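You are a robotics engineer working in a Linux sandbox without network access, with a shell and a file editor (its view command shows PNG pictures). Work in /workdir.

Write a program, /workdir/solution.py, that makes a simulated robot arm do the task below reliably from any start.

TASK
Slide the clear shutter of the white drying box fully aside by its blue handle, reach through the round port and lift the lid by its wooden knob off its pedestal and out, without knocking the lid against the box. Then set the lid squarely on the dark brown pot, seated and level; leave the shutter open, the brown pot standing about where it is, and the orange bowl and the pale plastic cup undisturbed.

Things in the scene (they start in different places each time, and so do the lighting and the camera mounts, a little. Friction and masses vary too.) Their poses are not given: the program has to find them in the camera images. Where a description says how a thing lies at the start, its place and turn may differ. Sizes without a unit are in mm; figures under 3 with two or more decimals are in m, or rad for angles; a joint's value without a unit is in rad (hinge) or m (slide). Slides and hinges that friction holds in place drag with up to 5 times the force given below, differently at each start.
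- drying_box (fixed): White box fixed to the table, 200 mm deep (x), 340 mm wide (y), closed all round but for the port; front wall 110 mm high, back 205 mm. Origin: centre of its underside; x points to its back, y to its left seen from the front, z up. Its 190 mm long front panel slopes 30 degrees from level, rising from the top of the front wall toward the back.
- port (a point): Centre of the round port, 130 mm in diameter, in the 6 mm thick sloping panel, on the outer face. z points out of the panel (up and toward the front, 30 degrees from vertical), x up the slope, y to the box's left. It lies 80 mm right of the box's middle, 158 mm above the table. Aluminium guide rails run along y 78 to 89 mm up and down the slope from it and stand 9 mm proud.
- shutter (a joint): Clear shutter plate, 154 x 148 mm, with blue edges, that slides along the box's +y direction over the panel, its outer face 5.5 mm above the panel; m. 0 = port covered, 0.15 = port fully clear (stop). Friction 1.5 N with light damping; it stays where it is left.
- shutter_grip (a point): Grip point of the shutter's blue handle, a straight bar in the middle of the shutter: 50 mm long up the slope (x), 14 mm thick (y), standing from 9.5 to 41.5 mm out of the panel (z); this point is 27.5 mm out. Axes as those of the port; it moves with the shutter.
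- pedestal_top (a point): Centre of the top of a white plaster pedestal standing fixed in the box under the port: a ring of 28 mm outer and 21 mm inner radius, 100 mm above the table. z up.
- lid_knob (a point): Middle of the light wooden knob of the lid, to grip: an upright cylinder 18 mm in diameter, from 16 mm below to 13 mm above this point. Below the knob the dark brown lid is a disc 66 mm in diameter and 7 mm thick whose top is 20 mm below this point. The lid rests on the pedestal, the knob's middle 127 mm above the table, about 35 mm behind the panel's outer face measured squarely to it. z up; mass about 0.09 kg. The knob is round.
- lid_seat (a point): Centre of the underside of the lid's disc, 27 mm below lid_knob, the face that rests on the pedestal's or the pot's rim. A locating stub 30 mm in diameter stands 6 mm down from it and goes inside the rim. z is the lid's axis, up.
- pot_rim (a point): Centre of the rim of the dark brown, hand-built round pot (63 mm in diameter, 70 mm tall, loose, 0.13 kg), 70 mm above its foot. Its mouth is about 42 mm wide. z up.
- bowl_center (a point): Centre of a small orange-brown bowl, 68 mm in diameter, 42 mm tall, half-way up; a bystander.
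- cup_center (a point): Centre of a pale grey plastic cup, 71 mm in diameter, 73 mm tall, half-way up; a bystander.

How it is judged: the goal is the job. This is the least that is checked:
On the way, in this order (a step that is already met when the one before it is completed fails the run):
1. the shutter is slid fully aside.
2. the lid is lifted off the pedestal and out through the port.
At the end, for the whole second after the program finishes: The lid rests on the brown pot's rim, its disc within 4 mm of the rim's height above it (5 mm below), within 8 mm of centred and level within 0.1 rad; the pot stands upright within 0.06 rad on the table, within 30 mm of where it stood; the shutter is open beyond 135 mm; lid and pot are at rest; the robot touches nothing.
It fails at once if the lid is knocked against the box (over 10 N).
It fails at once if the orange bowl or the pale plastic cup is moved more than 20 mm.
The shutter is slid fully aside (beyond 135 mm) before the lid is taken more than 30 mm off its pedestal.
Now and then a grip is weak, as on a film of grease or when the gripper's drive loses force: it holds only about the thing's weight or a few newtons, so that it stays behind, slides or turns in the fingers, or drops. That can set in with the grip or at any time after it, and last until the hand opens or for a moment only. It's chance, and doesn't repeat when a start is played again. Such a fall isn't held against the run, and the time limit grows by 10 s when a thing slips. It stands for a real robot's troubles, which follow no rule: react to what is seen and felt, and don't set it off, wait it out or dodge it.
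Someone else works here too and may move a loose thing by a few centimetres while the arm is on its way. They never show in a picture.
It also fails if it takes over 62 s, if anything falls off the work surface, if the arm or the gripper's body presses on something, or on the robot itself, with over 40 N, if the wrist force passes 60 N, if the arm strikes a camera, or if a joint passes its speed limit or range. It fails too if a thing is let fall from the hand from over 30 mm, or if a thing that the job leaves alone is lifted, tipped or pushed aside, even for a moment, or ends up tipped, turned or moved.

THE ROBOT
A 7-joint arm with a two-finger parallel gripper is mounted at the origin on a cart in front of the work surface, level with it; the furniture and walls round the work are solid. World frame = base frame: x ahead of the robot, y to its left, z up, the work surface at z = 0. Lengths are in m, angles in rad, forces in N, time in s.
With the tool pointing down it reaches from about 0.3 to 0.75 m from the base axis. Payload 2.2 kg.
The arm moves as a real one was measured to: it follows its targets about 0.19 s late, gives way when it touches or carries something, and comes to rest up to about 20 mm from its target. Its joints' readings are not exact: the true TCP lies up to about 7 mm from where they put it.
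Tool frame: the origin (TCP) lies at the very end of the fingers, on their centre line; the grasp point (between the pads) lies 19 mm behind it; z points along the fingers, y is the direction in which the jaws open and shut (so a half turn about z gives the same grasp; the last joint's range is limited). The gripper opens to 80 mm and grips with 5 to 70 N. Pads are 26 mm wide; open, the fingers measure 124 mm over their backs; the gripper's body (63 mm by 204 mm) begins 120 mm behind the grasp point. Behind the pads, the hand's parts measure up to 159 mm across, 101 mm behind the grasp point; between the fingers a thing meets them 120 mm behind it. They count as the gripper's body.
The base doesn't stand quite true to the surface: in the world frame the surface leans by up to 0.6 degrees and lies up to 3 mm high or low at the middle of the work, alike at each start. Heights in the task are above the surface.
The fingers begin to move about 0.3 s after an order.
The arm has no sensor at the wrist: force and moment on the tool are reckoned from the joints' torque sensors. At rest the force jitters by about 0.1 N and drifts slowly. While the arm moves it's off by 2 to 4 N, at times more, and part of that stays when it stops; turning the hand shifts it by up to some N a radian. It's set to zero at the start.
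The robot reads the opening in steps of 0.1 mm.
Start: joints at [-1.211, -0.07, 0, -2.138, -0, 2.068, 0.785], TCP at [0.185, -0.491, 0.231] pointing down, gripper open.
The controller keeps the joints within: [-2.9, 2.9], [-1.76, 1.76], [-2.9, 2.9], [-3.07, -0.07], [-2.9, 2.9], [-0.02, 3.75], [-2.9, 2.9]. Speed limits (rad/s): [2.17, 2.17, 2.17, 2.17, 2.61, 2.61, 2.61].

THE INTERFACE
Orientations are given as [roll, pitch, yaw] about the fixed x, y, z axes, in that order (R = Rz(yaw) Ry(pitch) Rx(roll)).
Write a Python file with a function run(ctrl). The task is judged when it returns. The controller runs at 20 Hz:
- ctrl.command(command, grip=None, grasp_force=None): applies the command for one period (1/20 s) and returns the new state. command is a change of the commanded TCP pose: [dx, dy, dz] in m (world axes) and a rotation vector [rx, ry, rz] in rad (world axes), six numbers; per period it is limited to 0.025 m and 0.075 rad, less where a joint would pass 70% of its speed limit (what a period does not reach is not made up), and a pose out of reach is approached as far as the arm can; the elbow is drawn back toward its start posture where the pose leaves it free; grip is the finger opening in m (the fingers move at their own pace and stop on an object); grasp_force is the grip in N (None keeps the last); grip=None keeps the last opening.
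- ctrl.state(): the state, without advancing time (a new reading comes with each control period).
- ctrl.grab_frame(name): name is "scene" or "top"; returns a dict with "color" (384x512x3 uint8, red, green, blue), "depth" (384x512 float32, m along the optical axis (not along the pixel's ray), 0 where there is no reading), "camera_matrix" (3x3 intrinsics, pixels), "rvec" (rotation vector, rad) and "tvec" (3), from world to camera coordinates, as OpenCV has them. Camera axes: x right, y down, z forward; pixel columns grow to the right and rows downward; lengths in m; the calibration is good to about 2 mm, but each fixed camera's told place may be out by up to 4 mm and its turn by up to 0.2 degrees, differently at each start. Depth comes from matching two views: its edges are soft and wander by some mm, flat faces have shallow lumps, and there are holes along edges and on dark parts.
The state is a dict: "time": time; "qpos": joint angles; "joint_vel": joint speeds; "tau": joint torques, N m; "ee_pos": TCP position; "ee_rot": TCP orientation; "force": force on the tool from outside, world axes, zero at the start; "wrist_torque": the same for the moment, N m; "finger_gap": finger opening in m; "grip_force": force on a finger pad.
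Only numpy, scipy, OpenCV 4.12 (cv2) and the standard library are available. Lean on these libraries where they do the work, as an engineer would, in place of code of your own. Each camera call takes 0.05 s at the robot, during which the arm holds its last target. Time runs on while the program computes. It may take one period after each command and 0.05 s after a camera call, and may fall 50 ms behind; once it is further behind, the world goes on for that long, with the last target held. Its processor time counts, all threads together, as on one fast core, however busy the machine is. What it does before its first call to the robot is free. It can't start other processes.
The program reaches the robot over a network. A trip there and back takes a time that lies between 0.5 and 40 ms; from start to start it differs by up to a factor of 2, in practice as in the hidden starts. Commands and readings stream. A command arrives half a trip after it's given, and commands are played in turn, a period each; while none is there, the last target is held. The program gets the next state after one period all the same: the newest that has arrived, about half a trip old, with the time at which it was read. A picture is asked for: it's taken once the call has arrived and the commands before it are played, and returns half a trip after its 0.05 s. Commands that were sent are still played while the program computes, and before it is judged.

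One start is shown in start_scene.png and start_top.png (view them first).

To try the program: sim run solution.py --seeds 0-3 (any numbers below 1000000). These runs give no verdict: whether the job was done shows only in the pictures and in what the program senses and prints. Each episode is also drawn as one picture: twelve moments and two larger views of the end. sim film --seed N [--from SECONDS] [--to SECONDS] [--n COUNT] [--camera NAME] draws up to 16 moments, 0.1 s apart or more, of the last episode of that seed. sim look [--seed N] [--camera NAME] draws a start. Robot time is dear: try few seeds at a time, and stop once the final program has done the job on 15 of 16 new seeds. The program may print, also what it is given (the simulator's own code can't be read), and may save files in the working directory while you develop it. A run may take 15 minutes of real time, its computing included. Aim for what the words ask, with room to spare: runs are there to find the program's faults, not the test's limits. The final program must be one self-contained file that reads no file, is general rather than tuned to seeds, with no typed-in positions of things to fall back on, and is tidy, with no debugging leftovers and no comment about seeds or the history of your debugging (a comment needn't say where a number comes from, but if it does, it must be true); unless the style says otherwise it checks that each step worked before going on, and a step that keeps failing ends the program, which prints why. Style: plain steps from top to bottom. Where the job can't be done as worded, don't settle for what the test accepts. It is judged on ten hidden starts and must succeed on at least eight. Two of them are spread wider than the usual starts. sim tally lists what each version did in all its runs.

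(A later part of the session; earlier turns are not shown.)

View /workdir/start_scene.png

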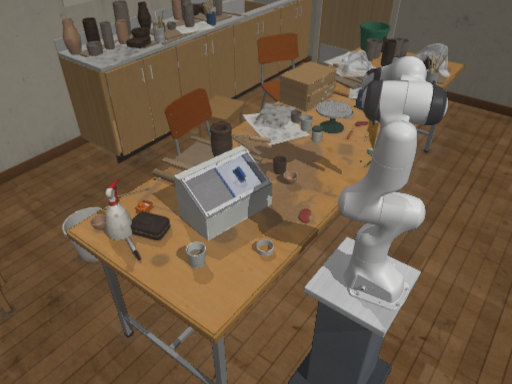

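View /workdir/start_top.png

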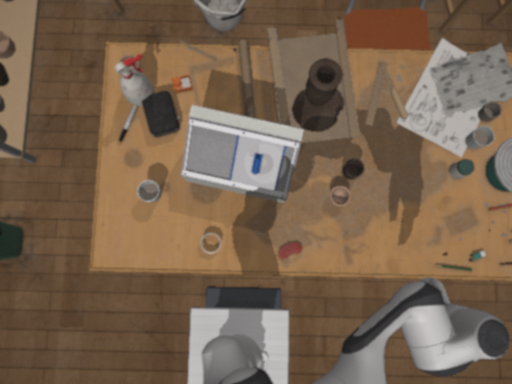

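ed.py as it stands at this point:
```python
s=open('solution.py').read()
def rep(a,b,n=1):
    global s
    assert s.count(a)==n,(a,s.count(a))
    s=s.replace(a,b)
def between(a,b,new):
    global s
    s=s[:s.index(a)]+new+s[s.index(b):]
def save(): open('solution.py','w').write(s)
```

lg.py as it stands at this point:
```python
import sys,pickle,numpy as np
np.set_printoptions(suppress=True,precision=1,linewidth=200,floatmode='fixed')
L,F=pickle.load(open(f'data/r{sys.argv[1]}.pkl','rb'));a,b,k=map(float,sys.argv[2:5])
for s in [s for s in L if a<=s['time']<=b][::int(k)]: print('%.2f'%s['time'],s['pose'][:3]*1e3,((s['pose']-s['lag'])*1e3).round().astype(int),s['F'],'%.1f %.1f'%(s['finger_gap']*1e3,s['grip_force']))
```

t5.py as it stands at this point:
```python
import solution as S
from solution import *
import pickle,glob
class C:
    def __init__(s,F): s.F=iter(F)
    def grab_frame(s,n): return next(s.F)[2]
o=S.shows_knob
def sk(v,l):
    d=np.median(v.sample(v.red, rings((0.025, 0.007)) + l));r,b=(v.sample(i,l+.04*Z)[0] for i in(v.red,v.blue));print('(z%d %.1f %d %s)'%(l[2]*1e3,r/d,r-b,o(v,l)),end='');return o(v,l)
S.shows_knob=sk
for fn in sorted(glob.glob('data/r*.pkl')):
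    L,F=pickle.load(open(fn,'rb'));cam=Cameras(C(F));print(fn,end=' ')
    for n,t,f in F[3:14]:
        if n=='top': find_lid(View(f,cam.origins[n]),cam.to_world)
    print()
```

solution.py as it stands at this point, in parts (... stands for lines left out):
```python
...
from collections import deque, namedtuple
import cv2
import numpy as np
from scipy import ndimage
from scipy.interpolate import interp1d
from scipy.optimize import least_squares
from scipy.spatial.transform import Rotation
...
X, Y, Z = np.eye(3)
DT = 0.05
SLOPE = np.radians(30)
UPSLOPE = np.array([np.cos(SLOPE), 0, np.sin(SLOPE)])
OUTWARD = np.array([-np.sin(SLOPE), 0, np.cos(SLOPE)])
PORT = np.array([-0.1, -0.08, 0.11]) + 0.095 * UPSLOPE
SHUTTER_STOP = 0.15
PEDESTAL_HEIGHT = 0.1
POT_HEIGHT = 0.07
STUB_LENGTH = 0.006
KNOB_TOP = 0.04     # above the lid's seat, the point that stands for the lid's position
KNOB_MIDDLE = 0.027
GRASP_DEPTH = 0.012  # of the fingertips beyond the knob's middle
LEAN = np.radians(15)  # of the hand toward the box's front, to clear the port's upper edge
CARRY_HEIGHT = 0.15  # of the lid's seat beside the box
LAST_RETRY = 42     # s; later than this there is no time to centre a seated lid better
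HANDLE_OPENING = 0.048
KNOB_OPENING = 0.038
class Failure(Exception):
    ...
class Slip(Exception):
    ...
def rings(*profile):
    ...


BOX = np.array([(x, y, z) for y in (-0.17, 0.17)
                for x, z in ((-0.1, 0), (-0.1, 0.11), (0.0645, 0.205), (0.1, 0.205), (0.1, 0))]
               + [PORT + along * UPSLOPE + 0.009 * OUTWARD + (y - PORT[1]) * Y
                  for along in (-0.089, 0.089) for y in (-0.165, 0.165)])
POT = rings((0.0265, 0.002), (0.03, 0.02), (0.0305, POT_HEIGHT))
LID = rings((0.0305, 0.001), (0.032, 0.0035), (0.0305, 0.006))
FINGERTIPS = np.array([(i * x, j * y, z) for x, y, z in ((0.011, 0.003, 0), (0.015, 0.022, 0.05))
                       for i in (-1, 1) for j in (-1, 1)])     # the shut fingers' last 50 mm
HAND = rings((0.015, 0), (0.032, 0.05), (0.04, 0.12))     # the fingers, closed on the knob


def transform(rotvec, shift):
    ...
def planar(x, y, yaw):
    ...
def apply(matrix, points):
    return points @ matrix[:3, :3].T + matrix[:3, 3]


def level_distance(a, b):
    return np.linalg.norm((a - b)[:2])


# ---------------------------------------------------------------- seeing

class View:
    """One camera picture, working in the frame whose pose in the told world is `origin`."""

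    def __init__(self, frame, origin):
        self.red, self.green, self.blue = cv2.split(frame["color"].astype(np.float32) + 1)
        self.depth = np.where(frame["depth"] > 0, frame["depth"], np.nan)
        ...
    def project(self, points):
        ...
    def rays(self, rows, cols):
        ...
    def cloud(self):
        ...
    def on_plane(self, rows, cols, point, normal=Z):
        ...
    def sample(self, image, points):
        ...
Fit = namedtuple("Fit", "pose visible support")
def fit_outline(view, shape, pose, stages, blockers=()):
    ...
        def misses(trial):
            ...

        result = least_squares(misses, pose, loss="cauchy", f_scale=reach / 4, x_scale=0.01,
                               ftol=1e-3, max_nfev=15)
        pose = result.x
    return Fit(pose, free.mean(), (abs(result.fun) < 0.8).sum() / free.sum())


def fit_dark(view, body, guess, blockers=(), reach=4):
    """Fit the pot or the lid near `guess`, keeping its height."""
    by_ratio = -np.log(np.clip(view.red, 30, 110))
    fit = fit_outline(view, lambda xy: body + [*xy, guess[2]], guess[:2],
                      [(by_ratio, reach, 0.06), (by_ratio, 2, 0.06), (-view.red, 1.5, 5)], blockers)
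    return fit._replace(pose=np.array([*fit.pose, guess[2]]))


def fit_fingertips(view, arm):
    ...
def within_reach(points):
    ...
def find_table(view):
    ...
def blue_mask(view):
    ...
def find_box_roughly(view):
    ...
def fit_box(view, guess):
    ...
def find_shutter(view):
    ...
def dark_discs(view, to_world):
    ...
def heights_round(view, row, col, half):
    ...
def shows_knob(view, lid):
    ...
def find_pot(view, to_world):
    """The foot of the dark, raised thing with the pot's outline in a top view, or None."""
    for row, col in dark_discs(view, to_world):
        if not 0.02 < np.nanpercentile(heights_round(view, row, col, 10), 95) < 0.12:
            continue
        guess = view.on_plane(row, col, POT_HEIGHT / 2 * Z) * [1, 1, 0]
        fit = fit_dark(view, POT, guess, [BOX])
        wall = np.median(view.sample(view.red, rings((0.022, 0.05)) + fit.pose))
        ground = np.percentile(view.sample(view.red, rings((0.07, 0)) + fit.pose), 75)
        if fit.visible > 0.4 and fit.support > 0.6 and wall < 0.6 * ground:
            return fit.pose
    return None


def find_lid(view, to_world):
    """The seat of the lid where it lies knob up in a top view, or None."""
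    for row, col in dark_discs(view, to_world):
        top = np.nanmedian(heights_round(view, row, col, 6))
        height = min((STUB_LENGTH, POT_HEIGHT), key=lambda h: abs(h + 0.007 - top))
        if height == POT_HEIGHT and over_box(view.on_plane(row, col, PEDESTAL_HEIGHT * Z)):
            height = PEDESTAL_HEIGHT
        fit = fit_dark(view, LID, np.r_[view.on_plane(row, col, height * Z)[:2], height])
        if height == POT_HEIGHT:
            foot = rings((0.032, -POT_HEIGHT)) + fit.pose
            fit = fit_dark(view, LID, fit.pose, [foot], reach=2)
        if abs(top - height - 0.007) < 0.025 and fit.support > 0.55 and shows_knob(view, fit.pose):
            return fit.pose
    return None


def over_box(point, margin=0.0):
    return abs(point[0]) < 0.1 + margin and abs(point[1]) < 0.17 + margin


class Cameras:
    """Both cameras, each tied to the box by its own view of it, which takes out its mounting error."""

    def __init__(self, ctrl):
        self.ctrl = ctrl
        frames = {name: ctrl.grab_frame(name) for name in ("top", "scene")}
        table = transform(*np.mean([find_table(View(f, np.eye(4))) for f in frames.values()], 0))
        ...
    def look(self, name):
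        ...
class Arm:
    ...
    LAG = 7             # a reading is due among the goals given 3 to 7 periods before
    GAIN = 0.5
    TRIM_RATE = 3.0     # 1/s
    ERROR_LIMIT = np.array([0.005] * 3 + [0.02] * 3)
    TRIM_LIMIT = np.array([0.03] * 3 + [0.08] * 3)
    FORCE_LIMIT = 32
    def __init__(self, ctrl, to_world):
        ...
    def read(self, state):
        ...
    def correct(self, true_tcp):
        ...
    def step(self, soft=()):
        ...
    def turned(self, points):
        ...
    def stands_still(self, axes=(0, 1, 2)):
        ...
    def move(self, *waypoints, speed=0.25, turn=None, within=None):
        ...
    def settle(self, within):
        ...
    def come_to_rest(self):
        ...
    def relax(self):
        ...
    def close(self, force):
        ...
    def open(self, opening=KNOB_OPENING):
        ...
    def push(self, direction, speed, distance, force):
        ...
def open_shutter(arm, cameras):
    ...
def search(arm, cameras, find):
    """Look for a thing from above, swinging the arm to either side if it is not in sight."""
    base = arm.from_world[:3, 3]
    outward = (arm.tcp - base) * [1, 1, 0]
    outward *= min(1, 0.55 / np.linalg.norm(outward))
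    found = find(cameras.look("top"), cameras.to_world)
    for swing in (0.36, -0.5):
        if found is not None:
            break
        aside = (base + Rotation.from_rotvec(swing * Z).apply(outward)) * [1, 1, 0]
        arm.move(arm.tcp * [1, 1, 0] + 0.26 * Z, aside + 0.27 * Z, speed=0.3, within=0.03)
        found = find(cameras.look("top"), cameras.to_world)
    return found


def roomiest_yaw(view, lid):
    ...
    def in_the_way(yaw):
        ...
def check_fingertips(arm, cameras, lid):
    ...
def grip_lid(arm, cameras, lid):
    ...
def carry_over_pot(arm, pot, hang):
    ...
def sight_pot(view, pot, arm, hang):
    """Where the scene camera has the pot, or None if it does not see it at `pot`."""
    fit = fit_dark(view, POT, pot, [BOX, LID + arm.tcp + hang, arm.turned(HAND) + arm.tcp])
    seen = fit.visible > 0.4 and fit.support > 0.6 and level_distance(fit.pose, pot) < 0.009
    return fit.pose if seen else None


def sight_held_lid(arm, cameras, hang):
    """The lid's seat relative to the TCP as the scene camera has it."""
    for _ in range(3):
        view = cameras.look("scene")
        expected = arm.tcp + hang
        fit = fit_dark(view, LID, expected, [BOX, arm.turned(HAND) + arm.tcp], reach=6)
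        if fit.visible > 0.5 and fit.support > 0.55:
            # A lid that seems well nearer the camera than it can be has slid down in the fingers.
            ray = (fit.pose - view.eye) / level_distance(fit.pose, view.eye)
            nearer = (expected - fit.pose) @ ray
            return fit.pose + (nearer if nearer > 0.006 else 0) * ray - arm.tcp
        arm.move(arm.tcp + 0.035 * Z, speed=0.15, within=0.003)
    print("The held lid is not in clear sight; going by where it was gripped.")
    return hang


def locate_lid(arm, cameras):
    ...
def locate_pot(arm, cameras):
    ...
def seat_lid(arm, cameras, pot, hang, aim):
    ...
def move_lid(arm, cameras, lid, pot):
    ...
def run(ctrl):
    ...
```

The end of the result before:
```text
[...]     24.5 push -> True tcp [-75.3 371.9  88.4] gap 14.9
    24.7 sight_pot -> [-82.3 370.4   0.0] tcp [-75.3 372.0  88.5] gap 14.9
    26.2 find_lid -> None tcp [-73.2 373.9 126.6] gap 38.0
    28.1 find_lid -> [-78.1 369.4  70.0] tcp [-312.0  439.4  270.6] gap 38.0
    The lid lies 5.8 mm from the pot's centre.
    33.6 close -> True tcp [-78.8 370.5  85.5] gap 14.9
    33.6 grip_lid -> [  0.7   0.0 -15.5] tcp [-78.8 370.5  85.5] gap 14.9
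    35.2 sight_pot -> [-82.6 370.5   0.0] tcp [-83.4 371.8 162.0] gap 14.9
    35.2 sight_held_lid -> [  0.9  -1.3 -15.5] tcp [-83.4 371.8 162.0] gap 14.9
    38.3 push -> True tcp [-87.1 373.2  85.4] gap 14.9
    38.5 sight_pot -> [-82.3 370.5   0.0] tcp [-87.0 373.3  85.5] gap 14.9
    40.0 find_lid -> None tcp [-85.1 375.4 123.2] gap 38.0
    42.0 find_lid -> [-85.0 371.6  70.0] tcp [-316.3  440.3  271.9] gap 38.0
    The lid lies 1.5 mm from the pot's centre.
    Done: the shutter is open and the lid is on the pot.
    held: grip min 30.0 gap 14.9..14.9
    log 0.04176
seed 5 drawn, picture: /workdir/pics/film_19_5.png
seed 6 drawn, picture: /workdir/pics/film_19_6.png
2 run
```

```bash
cd /workdir; python3 - <<'E'
from ed import *
rep("LID = rings((0.0305, 0.001), (0.032, 0.0035), (0.0305, 0.006))","LID = rings((0.0313, 0), (0.0325, 0.0035), (0.0313, 0.007))")
rep('''        if abs(top - height - 0.007) < 0.025 and''','''        if height == STUB_LENGTH and fit_dark(view, POT, fit.pose * [1, 1, 0]).support > fit.support:
            continue
        if abs(top - height - 0.007) < 0.025 and''')
rep("outward *= min(1, 0.55 / np.linalg.norm(outward))","outward *= 0.55 / np.linalg.norm(outward)")
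rep("(0.36, -0.5)","(0.38, -0.55)")
save()
E
python3 t5.py; cat solution.py harness.txt > dev.py; sim run dev.py --seeds 10-15 | grep -v -e 'correct\|grip_lid\|None tcp\|find_shutter\|drawn'
```

```text
data/r0.00716.pkl (z6 1.4 21 False)(z6 1.1 41 False)(z6 1.0 32 False)(z100 2.8 43 True)(z6 1.1 39 False)(z70 2.7 42 True)(z70 2.6 42 True)
data/r0.01141.pkl (z100 2.8 73 True)(z70 2.4 73 True)
data/r0.01397.pkl (z100 2.7 86 True)(z100 2.7 87 True)(z70 2.8 86 True)
data/r0.01577.pkl (z100 2.4 69 True)(z70 2.0 28 False)(z70 2.2 69 True)
data/r0.01637.pkl (z100 2.6 70 True)(z70 2.7 71 True)(z70 2.7 71 True)
data/r0.02046.pkl (z100 3.1 87 True)(z70 3.1 87 True)(z70 3.1 88 True)
data/r0.03929.pkl (z70 2.8 68 True)(z70 2.8 67 True)
data/r0.04176.pkl (z100 2.1 54 True)(z70 2.3 58 True)(z70 2.2 58 True)
seed 10: ran (30.08 s, 0.22 s of it while the program computed)
  peaks (forces smoothed over 0.04 s; joint_speed as a share of its limit): {'wrist_N': 14.37, 'joint_speed': 0.32}
  printed:
    0.2 find_pot -> [  77.7 -441.4    0.0] tcp [-257.7 -592.1  235.3] gap 80.4
    5.7 close -> True tcp [-29.7 -67.0 181.6] gap 12.1
    8.3 push -> True tcp [-30.2  70.7 181.6] gap 12.1
    10.2 find_lid -> [ -1.1 -86.7 100.0] tcp [-25.6  90.2 242.4] gap 47.9
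    12.2 fit_fingertips -> [-24.3 -85.6 183.7] vis 0.30 sup 1.00 tcp [-19.4 -85.6 182.9] gap 0.4
    16.0 close -> True tcp [  2.4 -86.7 116.5] gap 14.9
    21.7 sight_pot -> [  78.3 -443.3    0.0] tcp [  82.7 -441.3  167.0] gap 14.9
    21.7 sight_held_lid -> [ -1.3   1.7 -21.0] tcp [  82.7 -441.3  167.0] gap 14.9
    24.9 push -> True tcp [  80.6 -445.6   87.3] gap 14.9
    25.1 sight_pot -> [  79.5 -445.2    0.0] tcp [  80.6 -445.8   87.4] gap 14.9
    28.6 find_lid -> [  76.9 -439.6   70.0] tcp [  32.6 -193.5  270.5] gap 38.0
    The lid lies 1.9 mm from the pot's centre.
    Done: the shutter is open and the lid is on the pot.
    held: grip min 30.0 gap 14.9..14.9
    log 0.03012
seed 11: ran (27.22 s, 0.22 s of it while the program computed)
  peaks (forces smoothed over 0.04 s; joint_speed as a share of its limit): {'wrist_N': 10.79, 'joint_speed': 0.28}
  printed:
    0.2 find_pot -> [-112.6 -356.7    0.0] tcp [-294.1 -562.0  237.8] gap 80.4
    5.6 close -> True tcp [-29.4 -61.6 181.5] gap 12.1
    8.2 push -> True tcp [-29.6  74.2 181.7] gap 12.1
    10.1 find_lid -> [ -8.7 -71.4 100.0] tcp [-27.3  92.2 242.2] gap 47.9
    11.8 fit_fingertips -> [-35.6 -69.2 180.6] vis 0.36 sup 1.00 tcp [-27.2 -69.2 181.7] gap 0.4
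    15.6 close -> True tcp [ -5.1 -71.3 116.3] gap 14.9
    19.2 sight_pot -> [-111.5 -357.0    0.0] tcp [-110.5 -355.8  163.8] gap 14.9
    19.2 sight_held_lid -> [  2.8  -1.8 -16.3] tcp [-110.5 -355.8  163.8] gap 14.9
    22.3 push -> True tcp [-112.7 -355.3   85.0] gap 14.9
    22.5 sight_pot -> [-111.4 -357.1    0.0] tcp [-112.1 -355.7   85.2] gap 14.9
    25.8 find_lid -> [-113.1 -353.6   70.0] tcp [ -29.6 -175.1  269.9] gap 38.0
    The lid lies 3.1 mm from the pot's centre.
    Done: the shutter is open and the lid is on the pot.
    held: grip min 30.0 gap 14.9..14.9
    log 0.02447
seed 12: ran (43.14 s, 0.28 s of it while the program computed)
  peaks (forces smoothed over 0.04 s; joint_speed as a share of its limit): {'wrist_N': 13.96, 'joint_speed': 0.34}
  printed:
    0.2 find_pot -> [-62.6 316.5   0.0] tcp [-332.3 -581.5  235.2] gap 80.4
    5.7 close -> True tcp [-29.4 -77.1 181.5] gap 11.9
    8.5 push -> True tcp [-29.7  72.7 181.7] gap 12.1
    10.4 find_lid -> [ -4.4 -85.1 100.0] tcp [-26.5  89.7 241.4] gap 47.9
    12.1 fit_fingertips -> [-27.0 -83.3 182.3] vis 0.30 sup 1.00 tcp [-22.5 -83.3 181.5] gap 0.4
    15.9 close -> True tcp [ -0.9 -85.0 116.2] gap 14.9
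    21.0 sight_pot -> [-59.5 318.5   0.0] tcp [-57.8 317.7 167.0] gap 14.9
    21.0 sight_held_lid -> [ -2.7  -0.7 -16.2] tcp [-57.8 317.7 167.0] gap 14.9
    24.2 push -> True tcp [-55.5 319.8  86.6] gap 14.9
    24.4 sight_pot -> [-58.7 317.9   0.0] tcp [-55.5 320.2  86.8] gap 14.9
    27.8 find_lid -> [-57.4 315.9  70.0] tcp [-321.4  363.1  271.9] gap 38.0
    The lid lies 5.3 mm from the pot's centre.
    33.2 close -> True tcp [-58.3 317.2  85.4] gap 14.9
    35.0 sight_pot -> [-59.4 318.2   0.0] tcp [-62.7 316.8 161.8] gap 14.9
    35.0 sight_held_lid -> [  3.7  -0.1 -15.4] tcp [-62.7 316.8 161.8] gap 14.9
    38.1 push -> True tcp [-66.3 319.2  85.4] gap 14.9
    38.3 sight_pot -> [-58.7 318.1   0.0] tcp [-66.2 319.3  85.6] gap 14.9
    41.7 find_lid -> [-64.2 315.5  70.0] tcp [-323.1  361.6  272.4] gap 38.0
    The lid lies 1.8 mm from the pot's centre.
    Done: the shutter is open and the lid is on the pot.
    held: grip min 30.0 gap 14.9..14.9
    log 0.04186
seed 13: ran (28.82 s, 0.21 s of it while the program computed)
  peaks (forces smoothed over 0.04 s; joint_speed as a share of its limit): {'wrist_N': 14.59, 'joint_speed': 0.28}
  printed:
    0.2 find_pot -> [-134.8  353.7    0.0] tcp [-388.5 -566.2  235.3] gap 80.4
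    5.8 close -> True tcp [-29.7 -77.4 180.6] gap 12.1
    8.7 push -> True tcp [-30.0  73.0 180.9] gap 12.1
    10.6 find_lid -> [ -9.5 -70.5 100.0] tcp [-28.3  91.6 242.2] gap 47.9
    12.4 fit_fingertips -> [-31.1 -69.1 182.6] vis 0.30 sup 1.00 tcp [-26.2 -69.1 182.0] gap 0.4
    16.1 close -> True tcp [ -6.2 -70.4 117.0] gap 14.9
    20.6 sight_pot -> [-134.1  354.1    0.0] tcp [-129.2  356.4  165.1] gap 14.9
    20.6 sight_held_lid -> [  1.9  -3.3 -17.0] tcp [-129.2  356.4  165.1] gap 14.9
    23.6 push -> True tcp [-135.1  358.0   87.6] gap 14.9
    23.8 sight_pot -> [-133.6  353.9    0.0] tcp [-135.1  358.4   87.7] gap 14.9
    27.4 find_lid -> [-135.4  354.8   70.0] tcp [-388.4  400.9  271.5] gap 38.0
    The lid lies 1.2 mm from the pot's centre.
    Done: the shutter is open and the lid is on the pot.
    held: grip min 30.0 gap 14.9..14.9
    log 0.00532
seed 14: ran (52.59 s, 0.28 s of it while the program computed)
  peaks (forces smoothed over 0.04 s; joint_speed as a share of its limit): {'wrist_N': 12.87, 'joint_speed': 0.32}
  printed:
    0.2 find_pot -> [  9.4 250.1   0.0] tcp [-505.9 -423.1  235.9] gap 80.4
    5.9 close -> True tcp [-30.1 -70.0 179.9] gap 12.1
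    8.6 push -> True tcp [-29.4  65.3 179.8] gap 12.1
    10.5 find_lid -> [  0.8 -76.8 100.0] tcp [-30.5  92.3 243.4] gap 47.9
    12.4 fit_fingertips -> [-14.0 -76.1 183.3] vis 0.37 sup 0.93 tcp [-11.0 -76.1 183.0] gap 0.4
    16.2 close -> True tcp [  4.3 -76.8 117.1] gap 14.9
    21.5 sight_pot -> [ 11.8 249.5   0.0] tcp [ 16.0 249.7 168.1] gap 14.9
    The held lid is not in clear sight; going by where it was gripped.
    24.8 sight_held_lid -> [ -3.4   0.0 -17.1] tcp [ 14.7 249.4 275.6] gap 14.9
    29.1 push -> True tcp [ 17.0 249.6  86.6] gap 14.9
    29.3 sight_pot -> [ 11.9 249.4   0.0] tcp [ 17.8 249.9  86.7] gap 14.9
    32.8 find_lid -> [ 13.6 246.2  70.0] tcp [-169.1  417.8  271.0] gap 38.0
    The lid lies 5.7 mm from the pot's centre.
    38.4 close -> True tcp [ 13.5 247.5  85.5] gap 14.9
    40.0 sight_pot -> [ 10.8 250.8   0.0] tcp [  9.8 250.2 161.9] gap 14.9
    The held lid is not in clear sight; going by where it was gripped.
    43.2 sight_held_lid -> [  0.6  -0.4 -15.5] tcp [ 10.2 251.5 269.6] gap 14.9
    47.4 push -> True tcp [  8.1 254.0  85.4] gap 14.9
    47.6 sight_pot -> [ 11.3 249.8   0.0] tcp [  8.3 254.0  85.5] gap 14.9
    51.1 find_lid -> [  7.2 250.0  70.0] tcp [-174.7  416.6  271.6] gap 38.0
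    The lid lies 2.2 mm from the pot's centre.
    Done: the shutter is open and the lid is on the pot.
    held: grip min 30.0 gap 14.9..14.9
    log 0.00582
seed 15: ran (27.58 s, 0.23 s of it while the program computed)
  peaks (forces smoothed over 0.04 s; joint_speed as a share of its limit): {'wrist_N': 15.32, 'joint_speed': 0.27}
  printed:
    0.2 find_pot -> [-130.8 -351.7    0.0] tcp [-328.8 -592.3  243.5] gap 80.4
    5.7 close -> True tcp [-29.5 -64.7 180.9] gap 12.2
    8.5 push -> True tcp [-29.8  73.5 180.9] gap 12.3
    10.3 find_lid -> [ -1.1 -88.3 100.0] tcp [-25.1  90.2 242.3] gap 47.9
    12.1 fit_fingertips -> [-24.4 -87.1 174.0] vis 0.40 sup 1.00 tcp [-19.6 -87.1 180.7] gap 0.4
    15.8 close -> True tcp [  2.6 -88.1 116.2] gap 14.9
    19.2 sight_pot -> [-129.6 -350.6    0.0] tcp [-127.0 -349.8  163.9] gap 14.9
    19.2 sight_held_lid -> [ -0.4   2.9 -16.2] tcp [-127.0 -349.8  163.9] gap 14.9
    22.6 push -> True tcp [-127.3 -353.7   81.4] gap 15.5
    22.8 sight_pot -> [-127.9 -352.9    0.0] tcp [-126.6 -354.1   81.7] gap 15.5
    26.1 find_lid -> [-129.9 -353.2   70.0] tcp [ -58.8 -167.4  270.4] gap 38.0
    The lid lies 1.8 mm from the pot's centre.
    Done: the shutter is open and the lid is on the pot.
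    held: grip min 11.4 gap 14.5..15.6
    log 0.01051
6 run
```

```bash
cd /workdir; python3 lg.py 0.01051 19 24.2 5; cat > t6.py <<'E'
from solution import *
import pickle,sys
np.set_printoptions(suppress=True,precision=1,linewidth=200,floatmode='fixed')
class C:
    def __init__(s,F): s.F=iter(F)
    def grab_frame(s,n): return next(s.F)[2]
rows=[[],[],[]]
def crop(V,f,p,shapes):
    c=V.project(p).round().astype(int)-20;im=cv2.resize(cv2.convertScaleAbs(f['color'][c[1]:c[1]+40,c[0]:c[0]+40,::-1].copy(),alpha=1.3),None,fx=8,fy=8,interpolation=cv2.INTER_NEAREST)
    for sh in shapes: cv2.polylines(im,[cv2.convexHull(((V.project(sh)-c+.5)*8).astype('i4'))],True,(0,255,0))
    return im
for tag in sys.argv[1:]:
    L,F=pickle.load(open(f'data/r{tag}.pkl','rb'));cam=Cameras(C(F));k=0;kk=0
    for n,t,f in F:
        s=min(L,key=lambda s:abs(s['time']-t));V=View(f,cam.origins[n]);p=s['pose'][:3];R=Rotation.from_rotvec(s['pose'][3:])
        if n=='scene' and s['finger_gap']<.002:
            A=Arm.__new__(Arm);A.pose=s['pose'];A.tcp=p;g=fit_fingertips(V,A);rows[1].append(crop(V,f,g.pose,[R.apply(FINGERTIPS)+g.pose]))
        if n=='scene' and s['held'] and p[2]>.14:
            k+=1
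            if k!=2: continue
            g=fit_dark(V,LID,p-.016*Z,[BOX,R.apply(HAND)+p],6);rows[0].append(crop(V,f,g.pose,[LID+g.pose,R.apply(HAND)+p,BOX]));print(tag,g[1:])
        if n=='top' and t>22 and not kk:
            l=find_lid(V,cam.to_world)
            if l is not None:
                kk=1;pot=find_pot(View(F[0][2],cam.origins[n]),cam.to_world);rows[2].append(crop(V,f,l,[LID+l,POT+pot,rings((.009,.04))+l]))
cv2.imwrite('pics/crops3.png',np.vstack([np.hstack(r) for r in rows]))
E
python3 t6.py 0.03012 0.02447 0.04186 0.00532 0.00582 0.01051
```

View /workdir/pics/crops3.png

```text
19.02 [-132.2 -346.4  173.9] [-1 -2 -2  1  8  1] [-3.2 -1.4  1.3] 14.9 30.0
19.43 [-127.0 -349.8  163.9] [ 0  2 -2 -2 10  2] [-3.2 -0.5  0.1] 14.9 30.0
19.68 [-126.9 -352.8  164.9] [ 0 -1 -1  0  4  1] [-3.5  0.2  0.4] 14.9 30.0
19.93 [-125.2 -352.0  162.4] [ 3  0  0  2 -2  1] [-3.0  0.8  0.9] 14.9 30.0
20.18 [-128.3 -353.3  146.9] [ 1  0 -2  1  0  0] [-1.8  0.7  0.5] 14.9 30.0
20.43 [-129.1 -353.1  132.5] [ 0  0 -1  1  1  0] [-1.6  0.5  0.0] 15.1 11.7
20.68 [-128.5 -353.3  122.8] [1 0 0 1 0 1] [-0.8 -1.1  0.7] 15.1 11.7
20.93 [-129.0 -353.7  115.8] [0 0 1 1 0 0] [-1.6 -1.9  1.1] 15.1 11.7
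21.18 [-129.2 -353.2  108.4] [ 0  0  0  1 -1  0] [-2.4 -2.3  0.3] 15.1 11.7
21.43 [-129.2 -353.3  101.3] [0 0 1 0 0 0] [-1.9 -2.3  1.4] 15.1 11.7
21.68 [-129.1 -353.7   97.7] [0 0 1 0 0 0] [-1.3 -1.9  1.6] 15.1 11.7
21.93 [-129.0 -353.4   93.2] [ 0  0  1  1 -2  0] [-2.3 -0.8  0.9] 15.1 11.7
22.18 [-129.4 -353.3   86.7] [0 0 0 0 0 0] [-2.3 -1.7  1.3] 15.2 11.7
22.43 [-128.0 -353.5   83.3] [ 1  0  3  0 -6  0] [-2.2 -1.3  3.9] 15.3 11.8
22.68 [-127.3 -353.7   81.4] [ 0  0  0 -1 -8  1] [-3.3 -0.5  7.5] 15.6 11.8
23.02 [-126.1 -354.6   82.2] [  1  -1   1  -2 -12   0] [-3.1 -0.5  4.2] 15.3 11.7
23.27 [-126.1 -354.5   82.2] [  1  -1   1  -2 -12   0] [-3.3 -0.6  4.5] 16.1 6.0
23.52 [-126.1 -354.4   82.2] [  1  -1   1  -2 -12   0] [-3.0 -0.6  3.1] 36.4 0.3
23.77 [-126.3 -355.0   82.2] [ 1 -1  1 -6 -9  6] [-2.3  0.1  2.4] 38.0 0.1
24.02 [-125.4 -356.2   88.3] [ 2 -2  1 -8 -1  4] [-2.7 -0.9  0.1] 38.0 0.0
0.03012 (np.float64(0.7027027027027027), np.float64(1.0))
0.02447 (np.float64(0.6666666666666666), np.float64(1.0))
0.04186 (np.float64(0.6851851851851852), np.float64(0.8108108108108109))
0.00532 (np.float64(0.6428571428571429), np.float64(1.0))
0.00582 (np.float64(0.22), np.float64(1.0))
0.01051 (np.float64(0.675), np.float64(1.0))
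```

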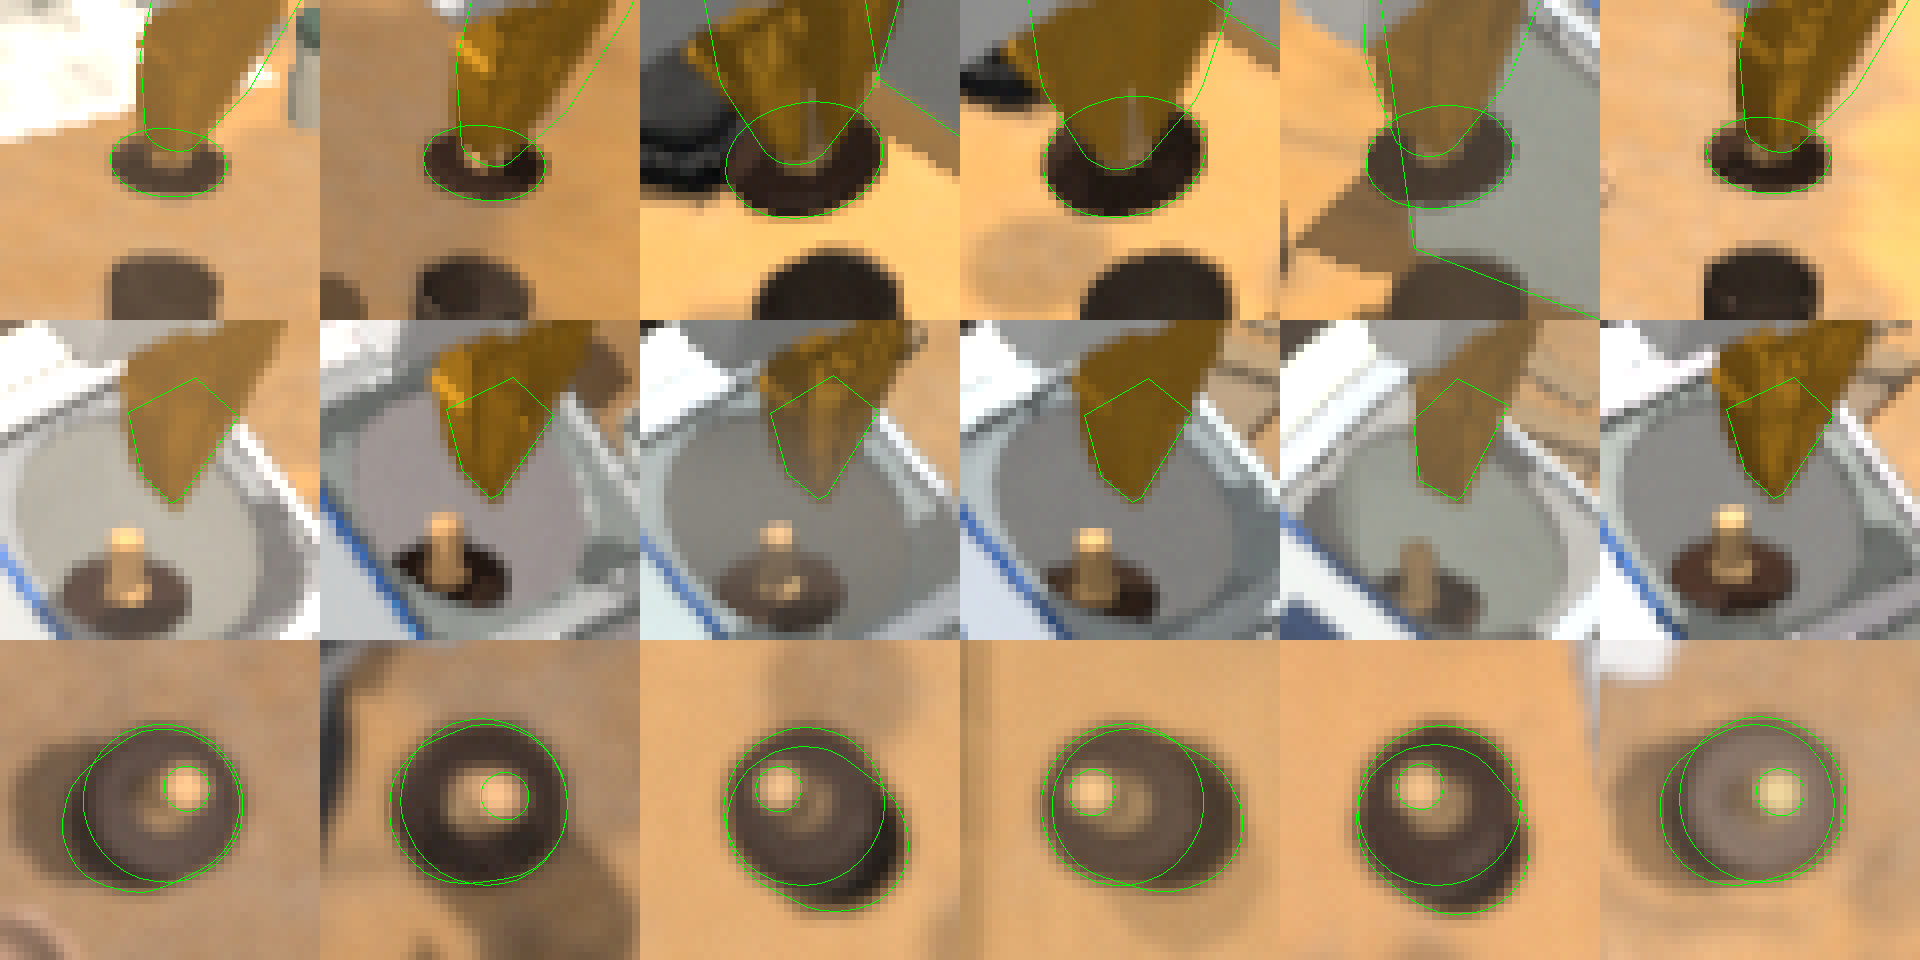

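```bash
cd /workdir; python3 - <<'E'
from ed import *
between("def over_box","class Cameras","")
rep('''# ---------------------------------------------------------------- seeing
''','''def over_box(point, margin=0.0):
    return abs(point[0]) < 0.1 + margin and abs(point[1]) < 0.17 + margin


# ---------------------------------------------------------------- seeing
''')
rep('''def fit_dark(''','''def box_before(view, point):
    """The box as a list of blockers: empty if the point is on the camera's side of a wall."""
    walls = ((-X, 0.1), (X, 0.1), (Y, 0.17), (-Y, 0.17))
    in_front = any(min(point @ normal, view.eye @ normal) > offset for normal, offset in walls)
    return [] if in_front else [BOX]


def fit_dark(''')
rep("guess, [BOX])","guess, box_before(view, guess))")
rep("    fit = fit_dark(view, POT, pot, [BOX, LID + arm.tcp + hang, arm.turned(HAND) + arm.tcp])","    blockers = [LID + arm.tcp + hang, arm.turned(HAND) + arm.tcp, *box_before(view, pot)]\n    fit = fit_dark(view, POT, pot, blockers)")
rep("        fit = fit_dark(view, LID, expected, [BOX, arm.turned(HAND) + arm.tcp], reach=6)","        blockers = [arm.turned(HAND) + arm.tcp, *box_before(view, expected)]\n        fit = fit_dark(view, LID, expected, blockers, reach=6)")
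save()
E
cat > t7.py <<'E'
from solution import *
import pickle,glob
class C:
    def __init__(s,F): s.F=iter(F)
    def grab_frame(s,n): return next(s.F)[2]
for fn in sorted(glob.glob('data/r*.pkl')):
    L,F=pickle.load(open(fn,'rb'));cam=Cameras(C(F));print(fn[5:-4],end=' ');seen=set()
    v=View(F[0][2],cam.origins['top']);p=find_pot(v,cam.to_world);u,w=v.project(p+.035*Z).round().astype(int)
    print('POT sup %.2f dark %.2f h %.3f'%(fit_dark(v,POT,p).support,np.median(v.sample(v.red,rings((.022,.05))+p))/np.percentile(v.sample(v.red,rings((.07,0))+p),75),np.nanpercentile(heights_round(v,w,u,10),95)),end=' | ')
    for n,t,f in F[3:]:
        if n!='top': continue
        v=View(f,cam.origins[n]);l=find_lid(v,cam.to_world)
        if l is None or l[2] in seen: continue
        seen.add(l[2]);S=lambda i,r,z:np.median(v.sample(i,rings((r,z))+l));c=v.red-v.blue;u,w=v.project(l).round().astype(int)
        rank=int(np.argmin([np.hypot(a-w,b-u) for a,b in dark_discs(v,cam.to_world)]))
        print('z%d sup %.2f knob %.1f chroma %d/%d con %.2f rank %d dh %d'%(l[2]*1e3,fit_dark(v,LID,l).support,S(v.red,0,.04)/S(v.red,.025,.007),S(c,0,.04),S(c,.025,.007),np.log(S(v.red,.042,.007)/S(v.red,.024,.007)),rank,(np.nanmedian(heights_round(v,w,u,6))-l[2]-.007)*1e3),end=' | ')
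    print()
E
python3 t7.py
```

```text
r0.00532 POT sup 0.97 dark 0.37 h 0.056 | z100 sup 0.74 knob 2.4 chroma 81/16 con 0.70 rank 1 dh 3 | z70 sup 0.64 knob 2.5 chroma 83/25 con 0.81 rank 0 dh 3 | 
r0.00582 POT sup 1.00 dark 0.29 h 0.051 | z100 sup 0.69 knob 3.1 chroma 81/19 con 1.03 rank 0 dh -2 | z70 sup 0.57 knob 3.1 chroma 80/20 con 1.06 rank 0 dh 0 | 
r0.00716 POT sup 0.89 dark 0.29 h 0.051 | z100 sup 1.00 knob 2.8 chroma 43/10 con 1.13 rank 0 dh 5 | z70 sup 1.00 knob 2.7 chroma 42/11 con 0.87 rank 0 dh 5 | 
r0.01051 POT sup 0.95 dark 0.42 h 0.053 | z100 sup 0.85 knob 2.0 chroma 62/20 con 0.42 rank 2 dh 5 | z70 sup 0.65 knob 1.8 chroma 64/25 con 0.42 rank 4 dh 1 | 
r0.01141 POT sup 0.90 dark 0.23 h 0.063 | z100 sup 0.97 knob 2.8 chroma 73/18 con 0.53 rank 1 dh 13 | z70 sup 0.69 knob 2.4 chroma 73/18 con 0.86 rank 0 dh 8 | 
r0.01397 POT sup 1.00 dark 0.31 h 0.055 | z100 sup 0.77 knob 2.7 chroma 86/17 con 0.93 rank 1 dh 1 | z70 sup 0.63 knob 2.8 chroma 86/18 con 0.81 rank 0 dh 0 | 
r0.01577 POT sup 0.95 dark 0.30 h 0.047 | z100 sup 0.86 knob 2.4 chroma 69/21 con 0.56 rank 2 dh 0 | z70 sup 0.75 knob 2.2 chroma 69/22 con 0.74 rank 1 dh 0 | 
r0.01637 POT sup 1.00 dark 0.27 h 0.054 | z100 sup 0.89 knob 2.6 chroma 70/20 con 0.71 rank 1 dh -3 | z70 sup 0.65 knob 2.7 chroma 71/20 con 0.90 rank 0 dh 0 | 
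r0.02046 POT sup 0.93 dark 0.28 h 0.052 | z100 sup 1.00 knob 3.1 chroma 87/18 con 0.70 rank 1 dh 3 | z70 sup 0.75 knob 3.1 chroma 87/18 con 0.77 rank 2 dh 4 | 
r0.02447 POT sup 0.96 dark 0.32 h 0.055 | z100 sup 1.00 knob 4.9 chroma 87/11 con 1.25 rank 0 dh 4 | z70 sup 0.78 knob 3.5 chroma 77/15 con 0.97 rank 0 dh 3 | 
r0.03012 POT sup 0.88 dark 0.35 h 0.051 | z100 sup 0.89 knob 2.4 chroma 87/18 con 0.51 rank 1 dh -1 | z70 sup 0.69 knob 2.7 chroma 90/20 con 0.61 rank 3 dh -1 | 
r0.03929 POT sup 0.90 dark 0.33 h 0.052 | z70 sup 0.65 knob 2.8 chroma 68/17 con 0.73 rank 2 dh 2 | 
r0.04176 POT sup 1.00 dark 0.34 h 0.056 | z100 sup 0.89 knob 2.1 chroma 54/14 con 0.38 rank 4 dh -1 | z70 sup 0.57 knob 2.3 chroma 58/24 con 0.79 rank 0 dh 5 | 
r0.04186 POT sup 0.96 dark 0.27 h 0.056 | z100 sup 0.92 knob 2.4 chroma 79/19 con 0.51 rank 2 dh 5 | z70 sup 0.65 knob 2.9 chroma 78/19 con 0.89 rank 0 dh 4 |
```

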